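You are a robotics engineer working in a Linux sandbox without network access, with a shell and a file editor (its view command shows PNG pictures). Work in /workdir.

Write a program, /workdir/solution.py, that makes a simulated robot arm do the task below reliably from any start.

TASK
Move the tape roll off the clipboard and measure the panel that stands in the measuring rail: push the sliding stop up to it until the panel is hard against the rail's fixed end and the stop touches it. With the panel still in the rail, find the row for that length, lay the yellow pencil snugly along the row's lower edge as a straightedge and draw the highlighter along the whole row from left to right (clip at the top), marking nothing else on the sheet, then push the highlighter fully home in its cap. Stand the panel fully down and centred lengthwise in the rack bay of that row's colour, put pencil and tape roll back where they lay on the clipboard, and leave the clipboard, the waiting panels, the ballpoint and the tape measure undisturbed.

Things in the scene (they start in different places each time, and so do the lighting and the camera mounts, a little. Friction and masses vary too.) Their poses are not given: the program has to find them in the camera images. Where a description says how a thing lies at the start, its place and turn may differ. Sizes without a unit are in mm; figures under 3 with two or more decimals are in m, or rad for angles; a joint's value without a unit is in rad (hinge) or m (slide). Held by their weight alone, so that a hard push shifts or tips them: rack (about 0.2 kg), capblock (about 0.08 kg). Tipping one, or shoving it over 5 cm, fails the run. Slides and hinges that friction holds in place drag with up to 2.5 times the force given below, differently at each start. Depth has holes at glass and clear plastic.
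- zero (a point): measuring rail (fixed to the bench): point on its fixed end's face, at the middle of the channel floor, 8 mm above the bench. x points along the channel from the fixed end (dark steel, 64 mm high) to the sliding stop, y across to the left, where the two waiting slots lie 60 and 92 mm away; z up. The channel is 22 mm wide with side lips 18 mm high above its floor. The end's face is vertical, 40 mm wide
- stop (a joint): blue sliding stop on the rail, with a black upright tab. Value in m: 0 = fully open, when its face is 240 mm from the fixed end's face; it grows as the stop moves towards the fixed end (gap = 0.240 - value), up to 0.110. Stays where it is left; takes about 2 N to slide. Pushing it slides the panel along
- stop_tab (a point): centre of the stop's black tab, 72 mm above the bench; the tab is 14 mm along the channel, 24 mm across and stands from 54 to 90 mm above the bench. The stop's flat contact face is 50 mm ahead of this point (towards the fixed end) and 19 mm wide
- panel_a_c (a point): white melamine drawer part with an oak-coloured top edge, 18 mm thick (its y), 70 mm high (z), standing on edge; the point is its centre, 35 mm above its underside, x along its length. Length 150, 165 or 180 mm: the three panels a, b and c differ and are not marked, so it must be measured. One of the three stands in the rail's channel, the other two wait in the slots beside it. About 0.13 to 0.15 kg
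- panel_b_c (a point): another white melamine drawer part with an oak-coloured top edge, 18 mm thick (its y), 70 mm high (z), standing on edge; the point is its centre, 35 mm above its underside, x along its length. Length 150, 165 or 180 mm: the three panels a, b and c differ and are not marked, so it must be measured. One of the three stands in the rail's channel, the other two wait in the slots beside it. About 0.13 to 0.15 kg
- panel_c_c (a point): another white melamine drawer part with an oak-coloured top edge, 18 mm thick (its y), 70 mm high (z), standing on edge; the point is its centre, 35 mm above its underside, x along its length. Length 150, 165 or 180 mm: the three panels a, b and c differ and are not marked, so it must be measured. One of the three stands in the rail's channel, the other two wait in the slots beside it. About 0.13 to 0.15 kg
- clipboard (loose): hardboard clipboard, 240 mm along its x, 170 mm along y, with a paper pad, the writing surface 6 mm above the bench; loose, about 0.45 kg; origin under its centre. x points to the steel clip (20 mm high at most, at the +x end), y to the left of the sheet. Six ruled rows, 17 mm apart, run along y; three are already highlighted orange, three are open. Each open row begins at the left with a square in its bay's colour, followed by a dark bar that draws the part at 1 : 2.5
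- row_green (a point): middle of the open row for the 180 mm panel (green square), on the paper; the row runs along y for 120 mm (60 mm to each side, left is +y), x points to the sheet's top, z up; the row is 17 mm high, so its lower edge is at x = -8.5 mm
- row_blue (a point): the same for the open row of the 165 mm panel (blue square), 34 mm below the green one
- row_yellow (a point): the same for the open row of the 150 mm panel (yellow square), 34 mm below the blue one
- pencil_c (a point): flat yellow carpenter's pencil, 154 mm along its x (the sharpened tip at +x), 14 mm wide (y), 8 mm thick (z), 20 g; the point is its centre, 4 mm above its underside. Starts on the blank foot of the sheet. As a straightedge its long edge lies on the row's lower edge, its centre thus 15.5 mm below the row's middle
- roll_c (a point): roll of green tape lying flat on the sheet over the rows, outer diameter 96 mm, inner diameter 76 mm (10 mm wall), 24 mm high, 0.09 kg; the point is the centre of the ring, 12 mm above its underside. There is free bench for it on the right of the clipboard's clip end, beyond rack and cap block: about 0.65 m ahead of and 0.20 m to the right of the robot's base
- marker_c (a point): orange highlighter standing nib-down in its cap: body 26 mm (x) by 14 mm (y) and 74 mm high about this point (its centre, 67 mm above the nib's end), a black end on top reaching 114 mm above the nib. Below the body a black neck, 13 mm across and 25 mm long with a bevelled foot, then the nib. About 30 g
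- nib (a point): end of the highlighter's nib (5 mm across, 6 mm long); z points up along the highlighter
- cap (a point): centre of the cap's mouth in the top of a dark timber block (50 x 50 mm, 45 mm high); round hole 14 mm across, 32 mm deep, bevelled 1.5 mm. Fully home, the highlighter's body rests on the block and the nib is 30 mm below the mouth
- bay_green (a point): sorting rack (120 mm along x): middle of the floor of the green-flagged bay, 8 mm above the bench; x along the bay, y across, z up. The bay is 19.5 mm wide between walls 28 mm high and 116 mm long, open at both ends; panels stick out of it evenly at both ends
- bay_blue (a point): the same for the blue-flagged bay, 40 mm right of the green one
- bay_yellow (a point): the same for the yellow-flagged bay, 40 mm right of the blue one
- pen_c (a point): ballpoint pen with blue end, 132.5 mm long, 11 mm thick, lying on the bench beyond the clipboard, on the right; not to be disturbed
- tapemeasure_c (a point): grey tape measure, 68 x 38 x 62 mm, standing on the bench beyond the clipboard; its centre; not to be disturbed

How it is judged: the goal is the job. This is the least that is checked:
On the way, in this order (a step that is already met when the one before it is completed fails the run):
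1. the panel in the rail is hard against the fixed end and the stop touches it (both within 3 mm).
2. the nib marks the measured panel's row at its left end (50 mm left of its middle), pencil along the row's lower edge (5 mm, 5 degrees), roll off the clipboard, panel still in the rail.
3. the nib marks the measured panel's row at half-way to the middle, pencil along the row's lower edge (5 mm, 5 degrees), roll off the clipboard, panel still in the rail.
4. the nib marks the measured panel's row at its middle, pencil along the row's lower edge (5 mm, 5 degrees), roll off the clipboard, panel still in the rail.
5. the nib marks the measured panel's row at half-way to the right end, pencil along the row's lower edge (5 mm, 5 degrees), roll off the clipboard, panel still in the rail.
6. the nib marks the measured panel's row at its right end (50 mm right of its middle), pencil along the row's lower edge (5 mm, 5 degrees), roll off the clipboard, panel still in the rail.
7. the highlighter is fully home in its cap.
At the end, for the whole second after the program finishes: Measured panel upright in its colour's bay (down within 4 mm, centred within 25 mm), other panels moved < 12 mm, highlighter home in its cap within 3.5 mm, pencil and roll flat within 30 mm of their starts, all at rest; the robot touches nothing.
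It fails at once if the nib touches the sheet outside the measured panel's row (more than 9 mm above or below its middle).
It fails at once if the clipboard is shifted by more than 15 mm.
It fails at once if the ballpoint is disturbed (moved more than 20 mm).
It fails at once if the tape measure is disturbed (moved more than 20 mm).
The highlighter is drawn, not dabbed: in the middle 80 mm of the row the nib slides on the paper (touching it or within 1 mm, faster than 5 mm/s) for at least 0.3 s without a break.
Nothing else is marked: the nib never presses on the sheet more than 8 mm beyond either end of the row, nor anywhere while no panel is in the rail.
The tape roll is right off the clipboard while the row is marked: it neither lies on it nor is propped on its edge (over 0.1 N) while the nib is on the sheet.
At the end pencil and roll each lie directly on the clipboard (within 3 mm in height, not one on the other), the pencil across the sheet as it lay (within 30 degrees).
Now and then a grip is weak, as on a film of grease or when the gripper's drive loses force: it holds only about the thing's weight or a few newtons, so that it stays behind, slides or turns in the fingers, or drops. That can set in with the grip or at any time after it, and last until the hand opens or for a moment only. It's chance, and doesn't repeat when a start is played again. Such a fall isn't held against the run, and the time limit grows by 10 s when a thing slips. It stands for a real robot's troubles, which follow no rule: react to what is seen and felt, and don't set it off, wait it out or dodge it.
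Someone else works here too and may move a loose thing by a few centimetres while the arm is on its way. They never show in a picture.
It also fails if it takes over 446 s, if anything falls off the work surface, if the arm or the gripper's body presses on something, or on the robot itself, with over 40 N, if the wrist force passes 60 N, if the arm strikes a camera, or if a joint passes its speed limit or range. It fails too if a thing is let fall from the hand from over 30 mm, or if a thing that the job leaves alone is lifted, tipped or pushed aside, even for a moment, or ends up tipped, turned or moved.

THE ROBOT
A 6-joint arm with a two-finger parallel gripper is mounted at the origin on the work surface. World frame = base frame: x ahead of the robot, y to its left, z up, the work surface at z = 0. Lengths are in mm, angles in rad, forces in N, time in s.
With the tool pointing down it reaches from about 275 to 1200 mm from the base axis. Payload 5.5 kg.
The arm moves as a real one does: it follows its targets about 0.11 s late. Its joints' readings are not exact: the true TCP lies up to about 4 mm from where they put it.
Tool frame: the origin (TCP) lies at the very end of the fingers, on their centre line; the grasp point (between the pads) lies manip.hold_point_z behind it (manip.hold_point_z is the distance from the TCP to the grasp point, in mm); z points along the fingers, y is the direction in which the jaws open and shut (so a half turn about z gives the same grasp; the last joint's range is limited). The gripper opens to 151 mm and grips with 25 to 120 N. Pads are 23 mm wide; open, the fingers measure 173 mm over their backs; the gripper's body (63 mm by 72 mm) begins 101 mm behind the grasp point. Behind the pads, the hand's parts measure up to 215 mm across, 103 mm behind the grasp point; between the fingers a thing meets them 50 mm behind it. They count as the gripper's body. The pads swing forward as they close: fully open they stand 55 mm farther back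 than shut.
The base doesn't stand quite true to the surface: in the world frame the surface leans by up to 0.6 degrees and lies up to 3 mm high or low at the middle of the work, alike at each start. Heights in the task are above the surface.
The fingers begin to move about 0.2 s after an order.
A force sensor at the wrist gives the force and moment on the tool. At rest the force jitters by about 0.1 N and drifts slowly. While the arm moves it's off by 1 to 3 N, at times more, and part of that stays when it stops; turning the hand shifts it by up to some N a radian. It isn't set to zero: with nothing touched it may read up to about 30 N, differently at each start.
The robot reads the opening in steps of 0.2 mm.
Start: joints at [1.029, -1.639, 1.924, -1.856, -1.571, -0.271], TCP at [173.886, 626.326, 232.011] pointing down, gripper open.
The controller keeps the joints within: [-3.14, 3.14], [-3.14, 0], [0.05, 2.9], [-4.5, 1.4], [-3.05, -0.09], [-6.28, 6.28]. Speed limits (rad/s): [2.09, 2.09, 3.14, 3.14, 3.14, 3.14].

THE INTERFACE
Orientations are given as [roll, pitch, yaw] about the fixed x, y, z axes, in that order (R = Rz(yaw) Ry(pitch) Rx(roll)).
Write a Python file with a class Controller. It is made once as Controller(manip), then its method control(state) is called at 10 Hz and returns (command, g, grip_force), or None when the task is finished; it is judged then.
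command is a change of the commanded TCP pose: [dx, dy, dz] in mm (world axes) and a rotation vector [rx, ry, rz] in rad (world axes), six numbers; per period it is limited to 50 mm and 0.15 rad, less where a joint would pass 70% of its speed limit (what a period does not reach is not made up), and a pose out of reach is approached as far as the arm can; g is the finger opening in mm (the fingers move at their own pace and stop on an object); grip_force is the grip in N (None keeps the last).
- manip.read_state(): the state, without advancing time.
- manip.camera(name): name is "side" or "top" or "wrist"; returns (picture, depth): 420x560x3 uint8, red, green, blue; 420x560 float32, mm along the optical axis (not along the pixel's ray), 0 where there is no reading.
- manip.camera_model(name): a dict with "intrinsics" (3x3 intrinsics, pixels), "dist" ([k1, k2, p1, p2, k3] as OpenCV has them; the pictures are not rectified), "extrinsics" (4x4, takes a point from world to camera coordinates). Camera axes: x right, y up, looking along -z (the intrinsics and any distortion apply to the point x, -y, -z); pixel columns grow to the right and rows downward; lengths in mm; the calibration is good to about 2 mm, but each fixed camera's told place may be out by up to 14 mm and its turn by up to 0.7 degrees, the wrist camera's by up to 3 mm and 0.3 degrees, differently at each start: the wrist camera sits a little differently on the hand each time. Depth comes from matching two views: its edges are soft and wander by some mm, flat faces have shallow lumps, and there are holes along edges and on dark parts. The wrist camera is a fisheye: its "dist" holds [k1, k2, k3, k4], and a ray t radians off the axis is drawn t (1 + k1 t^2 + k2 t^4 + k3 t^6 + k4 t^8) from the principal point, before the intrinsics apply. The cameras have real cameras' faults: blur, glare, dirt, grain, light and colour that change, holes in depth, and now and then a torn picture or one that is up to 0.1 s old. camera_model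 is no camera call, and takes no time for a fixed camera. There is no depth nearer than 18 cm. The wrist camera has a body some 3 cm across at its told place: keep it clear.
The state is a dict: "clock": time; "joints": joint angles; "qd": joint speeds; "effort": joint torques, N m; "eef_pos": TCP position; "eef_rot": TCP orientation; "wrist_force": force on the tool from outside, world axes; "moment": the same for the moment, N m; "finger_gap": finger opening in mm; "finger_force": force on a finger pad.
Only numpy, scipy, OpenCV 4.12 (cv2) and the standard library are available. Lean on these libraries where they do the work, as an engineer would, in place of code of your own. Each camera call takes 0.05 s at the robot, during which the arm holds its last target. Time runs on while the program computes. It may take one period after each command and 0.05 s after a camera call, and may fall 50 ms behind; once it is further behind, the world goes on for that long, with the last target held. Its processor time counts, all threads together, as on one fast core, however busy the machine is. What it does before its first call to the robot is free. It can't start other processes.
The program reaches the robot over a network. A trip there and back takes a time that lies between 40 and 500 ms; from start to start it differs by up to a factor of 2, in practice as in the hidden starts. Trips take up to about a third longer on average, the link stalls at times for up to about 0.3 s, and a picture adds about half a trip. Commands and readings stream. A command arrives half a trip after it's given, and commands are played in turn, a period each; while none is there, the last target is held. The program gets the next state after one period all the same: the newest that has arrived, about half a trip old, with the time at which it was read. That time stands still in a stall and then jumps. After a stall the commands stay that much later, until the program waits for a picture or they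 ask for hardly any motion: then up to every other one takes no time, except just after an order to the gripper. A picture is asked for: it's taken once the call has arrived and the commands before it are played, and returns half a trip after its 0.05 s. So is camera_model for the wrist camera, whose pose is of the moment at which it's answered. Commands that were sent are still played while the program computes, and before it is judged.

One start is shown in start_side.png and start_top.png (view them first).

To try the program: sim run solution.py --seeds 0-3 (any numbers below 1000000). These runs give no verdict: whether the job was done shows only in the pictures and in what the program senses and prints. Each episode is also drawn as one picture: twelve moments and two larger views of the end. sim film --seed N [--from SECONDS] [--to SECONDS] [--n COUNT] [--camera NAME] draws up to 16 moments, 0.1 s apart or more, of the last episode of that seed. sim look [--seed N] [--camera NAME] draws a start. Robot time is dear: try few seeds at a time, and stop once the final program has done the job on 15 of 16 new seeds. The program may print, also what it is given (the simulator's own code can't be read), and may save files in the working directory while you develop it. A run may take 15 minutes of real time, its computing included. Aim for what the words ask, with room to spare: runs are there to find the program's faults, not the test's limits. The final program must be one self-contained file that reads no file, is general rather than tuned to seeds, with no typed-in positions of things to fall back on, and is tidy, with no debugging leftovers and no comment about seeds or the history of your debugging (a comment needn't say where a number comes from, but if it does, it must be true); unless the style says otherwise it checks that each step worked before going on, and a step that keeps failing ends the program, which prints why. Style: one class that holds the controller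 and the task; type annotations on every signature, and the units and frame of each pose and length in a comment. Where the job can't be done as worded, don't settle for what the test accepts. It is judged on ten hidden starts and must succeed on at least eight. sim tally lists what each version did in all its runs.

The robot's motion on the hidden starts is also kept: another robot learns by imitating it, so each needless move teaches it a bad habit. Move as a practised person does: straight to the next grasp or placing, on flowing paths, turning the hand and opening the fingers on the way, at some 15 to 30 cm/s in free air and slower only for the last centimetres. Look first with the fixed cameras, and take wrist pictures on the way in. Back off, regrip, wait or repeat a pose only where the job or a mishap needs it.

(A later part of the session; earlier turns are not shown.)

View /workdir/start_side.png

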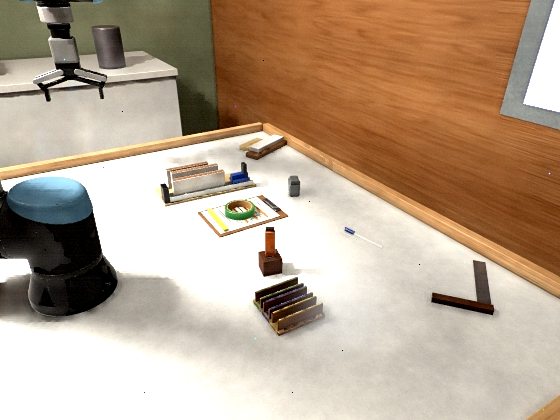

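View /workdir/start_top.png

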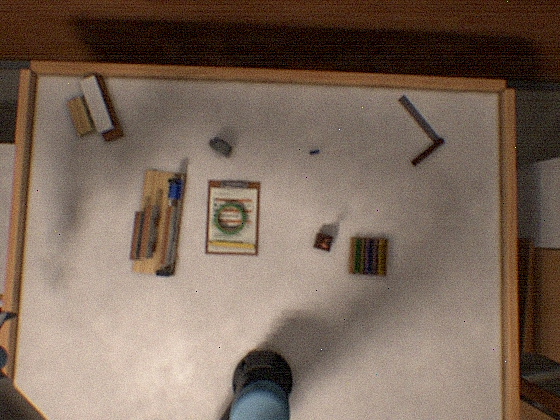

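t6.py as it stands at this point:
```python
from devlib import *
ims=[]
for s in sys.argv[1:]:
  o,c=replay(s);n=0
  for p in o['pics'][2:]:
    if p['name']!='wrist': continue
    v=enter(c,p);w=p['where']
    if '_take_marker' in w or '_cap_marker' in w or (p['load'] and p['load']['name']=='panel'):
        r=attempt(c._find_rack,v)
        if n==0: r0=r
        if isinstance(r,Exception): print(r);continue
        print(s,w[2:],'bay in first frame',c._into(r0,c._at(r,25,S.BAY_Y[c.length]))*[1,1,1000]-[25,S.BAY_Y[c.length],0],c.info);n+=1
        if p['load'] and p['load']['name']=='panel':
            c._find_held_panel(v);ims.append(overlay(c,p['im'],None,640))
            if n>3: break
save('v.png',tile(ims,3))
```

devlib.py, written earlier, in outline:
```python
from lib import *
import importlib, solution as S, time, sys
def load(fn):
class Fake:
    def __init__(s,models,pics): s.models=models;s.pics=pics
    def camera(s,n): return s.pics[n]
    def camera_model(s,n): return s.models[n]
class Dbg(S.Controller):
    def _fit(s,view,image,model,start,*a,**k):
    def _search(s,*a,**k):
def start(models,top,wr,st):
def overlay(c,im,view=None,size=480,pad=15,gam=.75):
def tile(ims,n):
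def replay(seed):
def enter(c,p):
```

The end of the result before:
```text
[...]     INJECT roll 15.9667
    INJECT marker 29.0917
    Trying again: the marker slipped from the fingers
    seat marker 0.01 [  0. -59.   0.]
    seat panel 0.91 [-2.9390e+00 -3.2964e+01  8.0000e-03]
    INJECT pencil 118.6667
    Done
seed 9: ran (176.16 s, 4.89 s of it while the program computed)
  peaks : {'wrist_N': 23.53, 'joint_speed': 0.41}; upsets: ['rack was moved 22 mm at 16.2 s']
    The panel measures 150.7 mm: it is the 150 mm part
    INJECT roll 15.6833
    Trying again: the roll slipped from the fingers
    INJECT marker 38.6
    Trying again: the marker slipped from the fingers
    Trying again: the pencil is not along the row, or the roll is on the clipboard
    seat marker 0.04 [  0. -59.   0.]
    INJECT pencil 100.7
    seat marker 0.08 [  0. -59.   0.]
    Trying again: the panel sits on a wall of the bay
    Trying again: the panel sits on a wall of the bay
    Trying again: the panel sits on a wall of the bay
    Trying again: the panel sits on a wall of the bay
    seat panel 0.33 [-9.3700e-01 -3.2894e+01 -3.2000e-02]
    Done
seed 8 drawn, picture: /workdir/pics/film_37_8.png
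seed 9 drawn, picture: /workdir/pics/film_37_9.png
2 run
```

```bash
cd /workdir && python3 t6.py 9; python3 - <<'E'
from devlib import *
L=load('d/e_9.pk')['log']
for i,(st,p,g,w) in enumerate(L):
    if w[-2:]==['_rack_panel','_feel'] or (w[-2:]==['_rack_panel','_move'] and L[i+1][3][-1]=='_feel') or (w[-2:]==['_travel','_move'] and '_rack_panel' in w and any(x[3][-2:]==['_rack_panel','_feel'] for x in L[i-3:i])): print('%.1f'%st['clock'],np.round(p,3),np.round(st['eef_pos']-p[:3],2),np.round(st['wrist_force'],1),np.round(st['moment'],2))
E
```

View /workdir/v.png

View /workdir/pics/film_37_9.png

```text
9 ['_mark_row', '_take_marker', '_approach', '_look', '_persist'] bay in first frame [ 0. -0.  0.] ['search 0.52', 'fit 0.97 d[-0.01  2.9  -0.  ]']
the rack is not seen
the rack is not seen
9 ['_mark_row', '_cap_marker', '_recover', '_right_marker', '_look', '_persist'] bay in first frame [ -1.445  -3.315 -65.63 ] ['search 0.36', 'fit 0.58 d[ 0.01 -1.53 -0.07]']
the rack is not seen
9 ['_mark_row', '_cap_marker', '_recover', '_look', '_persist'] bay in first frame [-1.279  0.44   5.039] ['search 0.54', 'fit 0.98 d[-0.01  1.56  0.01]']
9 ['_mark_row', '_take_marker', '_approach', '_look', '_persist'] bay in first frame [0.138 0.227 3.443] ['search 0.53', 'fit 0.99 d[-0.01  1.58 -0.  ]']
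9 ['_mark_row', '_cap_marker', '_look', '_persist'] bay in first frame [0.155 0.195 4.397] ['search 0.54', 'fit 0.98 d[-0.01  1.44  0.  ]']
9 ['_mark_row', '_take_marker', '_approach', '_look', '_persist'] bay in first frame [-1.418  0.149  3.226] ['search 0.53', 'fit 0.96 d[-0.01  2.67 -0.  ]']
9 ['_cap_marker', '_look', '_persist'] bay in first frame [0.136 0.224 4.15 ] ['search 0.54', 'fit 0.96 d[-0.01  1.8   0.  ]']
9 ['_rack_panel', '_look', '_persist'] bay in first frame [1.509 0.104 0.393] ['search 0.41', 'fit 0.79 d[-0.01  0.53 -0.  ]']
136.5 [ 530.841 -381.65    70.945    0.167    0.089    0.   ] [-0.41  0.14  8.98] [-3.7 -2.3 -5.1] [ 0.05 -0.45  0.08]
136.6 [ 530.841 -381.65    70.945    0.167    0.089    0.   ] [-0.05  0.12  6.3 ] [-3.2 -2.2 -4.5] [ 0.06 -0.4   0.08]
136.7 [ 530.841 -381.65    70.945    0.167    0.089    0.   ] [-0.02  0.14  3.87] [-3.5 -2.5 -4.4] [ 0.05 -0.39  0.06]
136.8 [ 530.841 -381.65    72.848    0.167    0.089    0.   ] [-0.03  0.1   0.  ] [-5.8 -2.1  0.7] [0.09 0.5  0.09]
136.9 [ 530.841 -381.65    73.848    0.167    0.089    0.   ] [ 0.04 -0.3  -1.75] [-8.8 -1.4  7.9] [0.67 1.69 0.14]
137.0 [ 530.831 -381.651   77.903    0.167    0.089    0.   ] [ 0.1  -0.03 -6.65] [-3.2 -3.4 -4.6] [-0.29 -0.48  0.08]
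137.1 [ 530.353 -381.724   88.153    0.17     0.087    0.   ] [  0.53   0.05 -17.15] [-3.2 -3.8 -4. ] [-0.32 -0.45  0.08]
140.1 [ 530.877 -379.999   70.831    0.181    0.096    0.   ] [-1.16 -0.08 11.37] [-3.2 -2.4 -4.3] [ 0.08 -0.49  0.08]
140.2 [ 530.877 -379.999   70.831    0.181    0.096    0.   ] [-0.18  0.13  7.81] [-3.4 -2.4 -4.6] [ 0.07 -0.45  0.07]
140.3 [ 530.877 -379.999   70.831    0.181    0.096    0.   ] [-0.05  0.14  5.42] [-3.5 -2.6 -4.8] [ 0.06 -0.41  0.08]
140.4 [ 530.877 -379.999   70.831    0.181    0.096    0.   ] [-0.04  0.18  3.12] [-3.8 -3.  -4.7] [ 0.07 -0.41  0.08]
140.5 [ 530.877 -379.999   72.622    0.181    0.096    0.   ] [ 0.03 -0.16  0.  ] [-7.2 -1.7  7.4] [0.54 1.25 0.12]
140.6 [ 530.877 -379.999   73.622    0.181    0.096    0.   ] [ 0.17 -0.43 -1.66] [-8.8 -1.5  8.9] [0.62 1.73 0.13]
140.7 [ 530.869 -380.001   77.677    0.181    0.096    0.   ] [ 0.19 -0.5  -6.01] [-9.1 -1.3 10.2] [0.75 1.89 0.13]
140.8 [ 530.399 -380.099   87.928    0.184    0.094    0.   ] [  0.71  -0.4  -16.26] [-9.2 -1.2 10.5] [0.87 1.96 0.13]
143.7 [ 527.946 -382.349   70.643    0.182    0.115   -0.   ] [-0.64  0.13 10.03] [-2.7 -2.  -4.8] [ 0.09 -0.54  0.07]
143.8 [ 527.946 -382.349   70.643    0.182    0.115   -0.   ] [-0.09  0.16  7.24] [-3.6 -2.7 -4.8] [ 0.07 -0.51  0.07]
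143.9 [ 527.946 -382.349   70.643    0.182    0.115   -0.   ] [-0.02  0.17  4.7 ] [-4.3 -2.7 -4.2] [ 0.09 -0.49  0.08]
144.0 [ 527.946 -382.349   72.643    0.182    0.115   -0.   ] [-0.02  0.12  0.59] [-5.5 -2.6  0.3] [0.17 0.24 0.09]
144.1 [ 527.946 -382.349   73.643    0.182    0.115   -0.   ] [ 0.04 -0.03 -1.8 ] [-3.6 -3.  -4.4] [-0.23 -0.56  0.07]
144.2 [ 527.933 -382.351   77.697    0.182    0.115   -0.   ] [ 0.01 -0.03 -6.72] [-3.2 -3.4 -4.2] [-0.28 -0.54  0.08]
144.3 [ 527.448 -382.414   87.947    0.184    0.113   -0.   ] [  0.51   0.06 -17.24] [-3.5 -3.4 -4.1] [-0.24 -0.53  0.08]
147.2 [ 529.284 -378.925   70.77     0.187    0.112   -0.   ] [-1.17 -0.13 11.27] [-3.  -2.  -4.1] [ 0.09 -0.53  0.06]
147.3 [ 529.284 -378.925   70.77     0.187    0.112   -0.   ] [-0.19  0.13  8.01] [-3.4 -2.5 -4.6] [ 0.08 -0.51  0.08]
147.4 [ 529.284 -378.925   70.77     0.187    0.112   -0.   ] [-0.04  0.14  5.63] [-3.7 -2.3 -4.5] [ 0.07 -0.48  0.07]
147.5 [ 529.284 -378.925   70.77     0.187    0.112   -0.   ] [-0.01  0.17  3.31] [-3.5 -2.3 -4.3] [ 0.07 -0.46  0.07]
147.6 [ 529.284 -378.925   72.615    0.187    0.112   -0.   ] [ 0.03 -0.1   0.  ] [-7.8 -1.1  7.7] [0.69 1.43 0.11]
147.7 [ 529.284 -378.925   73.615    0.187    0.112   -0.   ] [ 0.14 -0.37 -1.74] [-8.3 -1.4  8.1] [0.6  1.56 0.1 ]
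147.8 [ 529.274 -378.928   77.67     0.187    0.112   -0.   ] [ 0.17 -0.42 -6.12] [-8.6 -1.6  8.7] [0.65 1.71 0.11]
147.9 [ 528.804 -379.048   87.921    0.19     0.11    -0.   ] [  0.66  -0.29 -16.43] [-8.8 -1.1  9.4] [0.81 1.79 0.11]
150.8 [ 532.376 -382.004   70.521    0.188    0.132   -0.   ] [-1.26  0.01 11.51] [-3.3 -2.8 -5. ] [ 0.1  -0.63  0.07]
150.9 [ 532.376 -382.004   70.521    0.188    0.132   -0.   ] [-0.2   0.13  8.17] [-3.2 -2.7 -4.6] [ 0.1  -0.59  0.07]
151.0 [ 532.376 -382.004   70.521    0.188    0.132   -0.   ] [-0.03  0.21  5.54] [-3.4 -2.3 -4.5] [ 0.09 -0.54  0.07]
151.1 [ 532.376 -382.004   70.521    0.188    0.132   -0.   ] [-0.01  0.16  3.07] [-3.3 -2.4 -5.3] [ 0.09 -0.54  0.07]
151.2 [ 532.376 -382.004   70.521    0.188    0.132   -0.   ] [-0.01  0.14  1.48] [-3.5 -2.4 -5.1] [ 0.08 -0.55  0.07]
151.3 [ 532.376 -382.004   70.271    0.188    0.132   -0.   ] [-0.08  0.16  0.61] [-3.4 -2.6 -4.8] [ 0.08 -0.54  0.07]
151.3 [ 532.376 -382.004   70.021    0.188    0.132   -0.   ] [-0.08  0.16  0.86] [-3.4 -2.6 -4.8] [ 0.08 -0.54  0.07]
151.5 [ 532.376 -382.004   69.771    0.188    0.132   -0.   ] [-0.04  0.13  0.67] [-3.5 -2.5 -4.7] [ 0.08 -0.54  0.07]
151.6 [ 532.376 -382.004   69.521    0.188    0.132   -0.   ] [-0.01  0.12  0.94] [-3.6 -2.5 -4.4] [ 0.09 -0.55  0.06]
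151.7 [ 532.376 -382.004   69.439    0.188    0.132   -0.   ] [-0.05  0.11  1.  ] [-3.3 -2.6 -4.7] [ 0.09 -0.54  0.07]
151.8 [ 532.376 -382.004   69.439    0.188    0.132   -0.   ] [0.02 0.1  1.05] [-3.4 -2.4 -4.6] [ 0.09 -0.54  0.07]
151.9 [ 532.376 -382.004   69.324    0.188    0.132   -0.   ] [-0.03  0.11  1.  ] [-3.3 -2.5 -4.7] [ 0.08 -0.54  0.07]
153.3 [ 529.544 -382.542   41.442    0.188    0.044   -0.   ] [-0.01  0.12 11.67] [-3.8 -2.4 -4.6] [ 0.02 -0.2   0.07]
```

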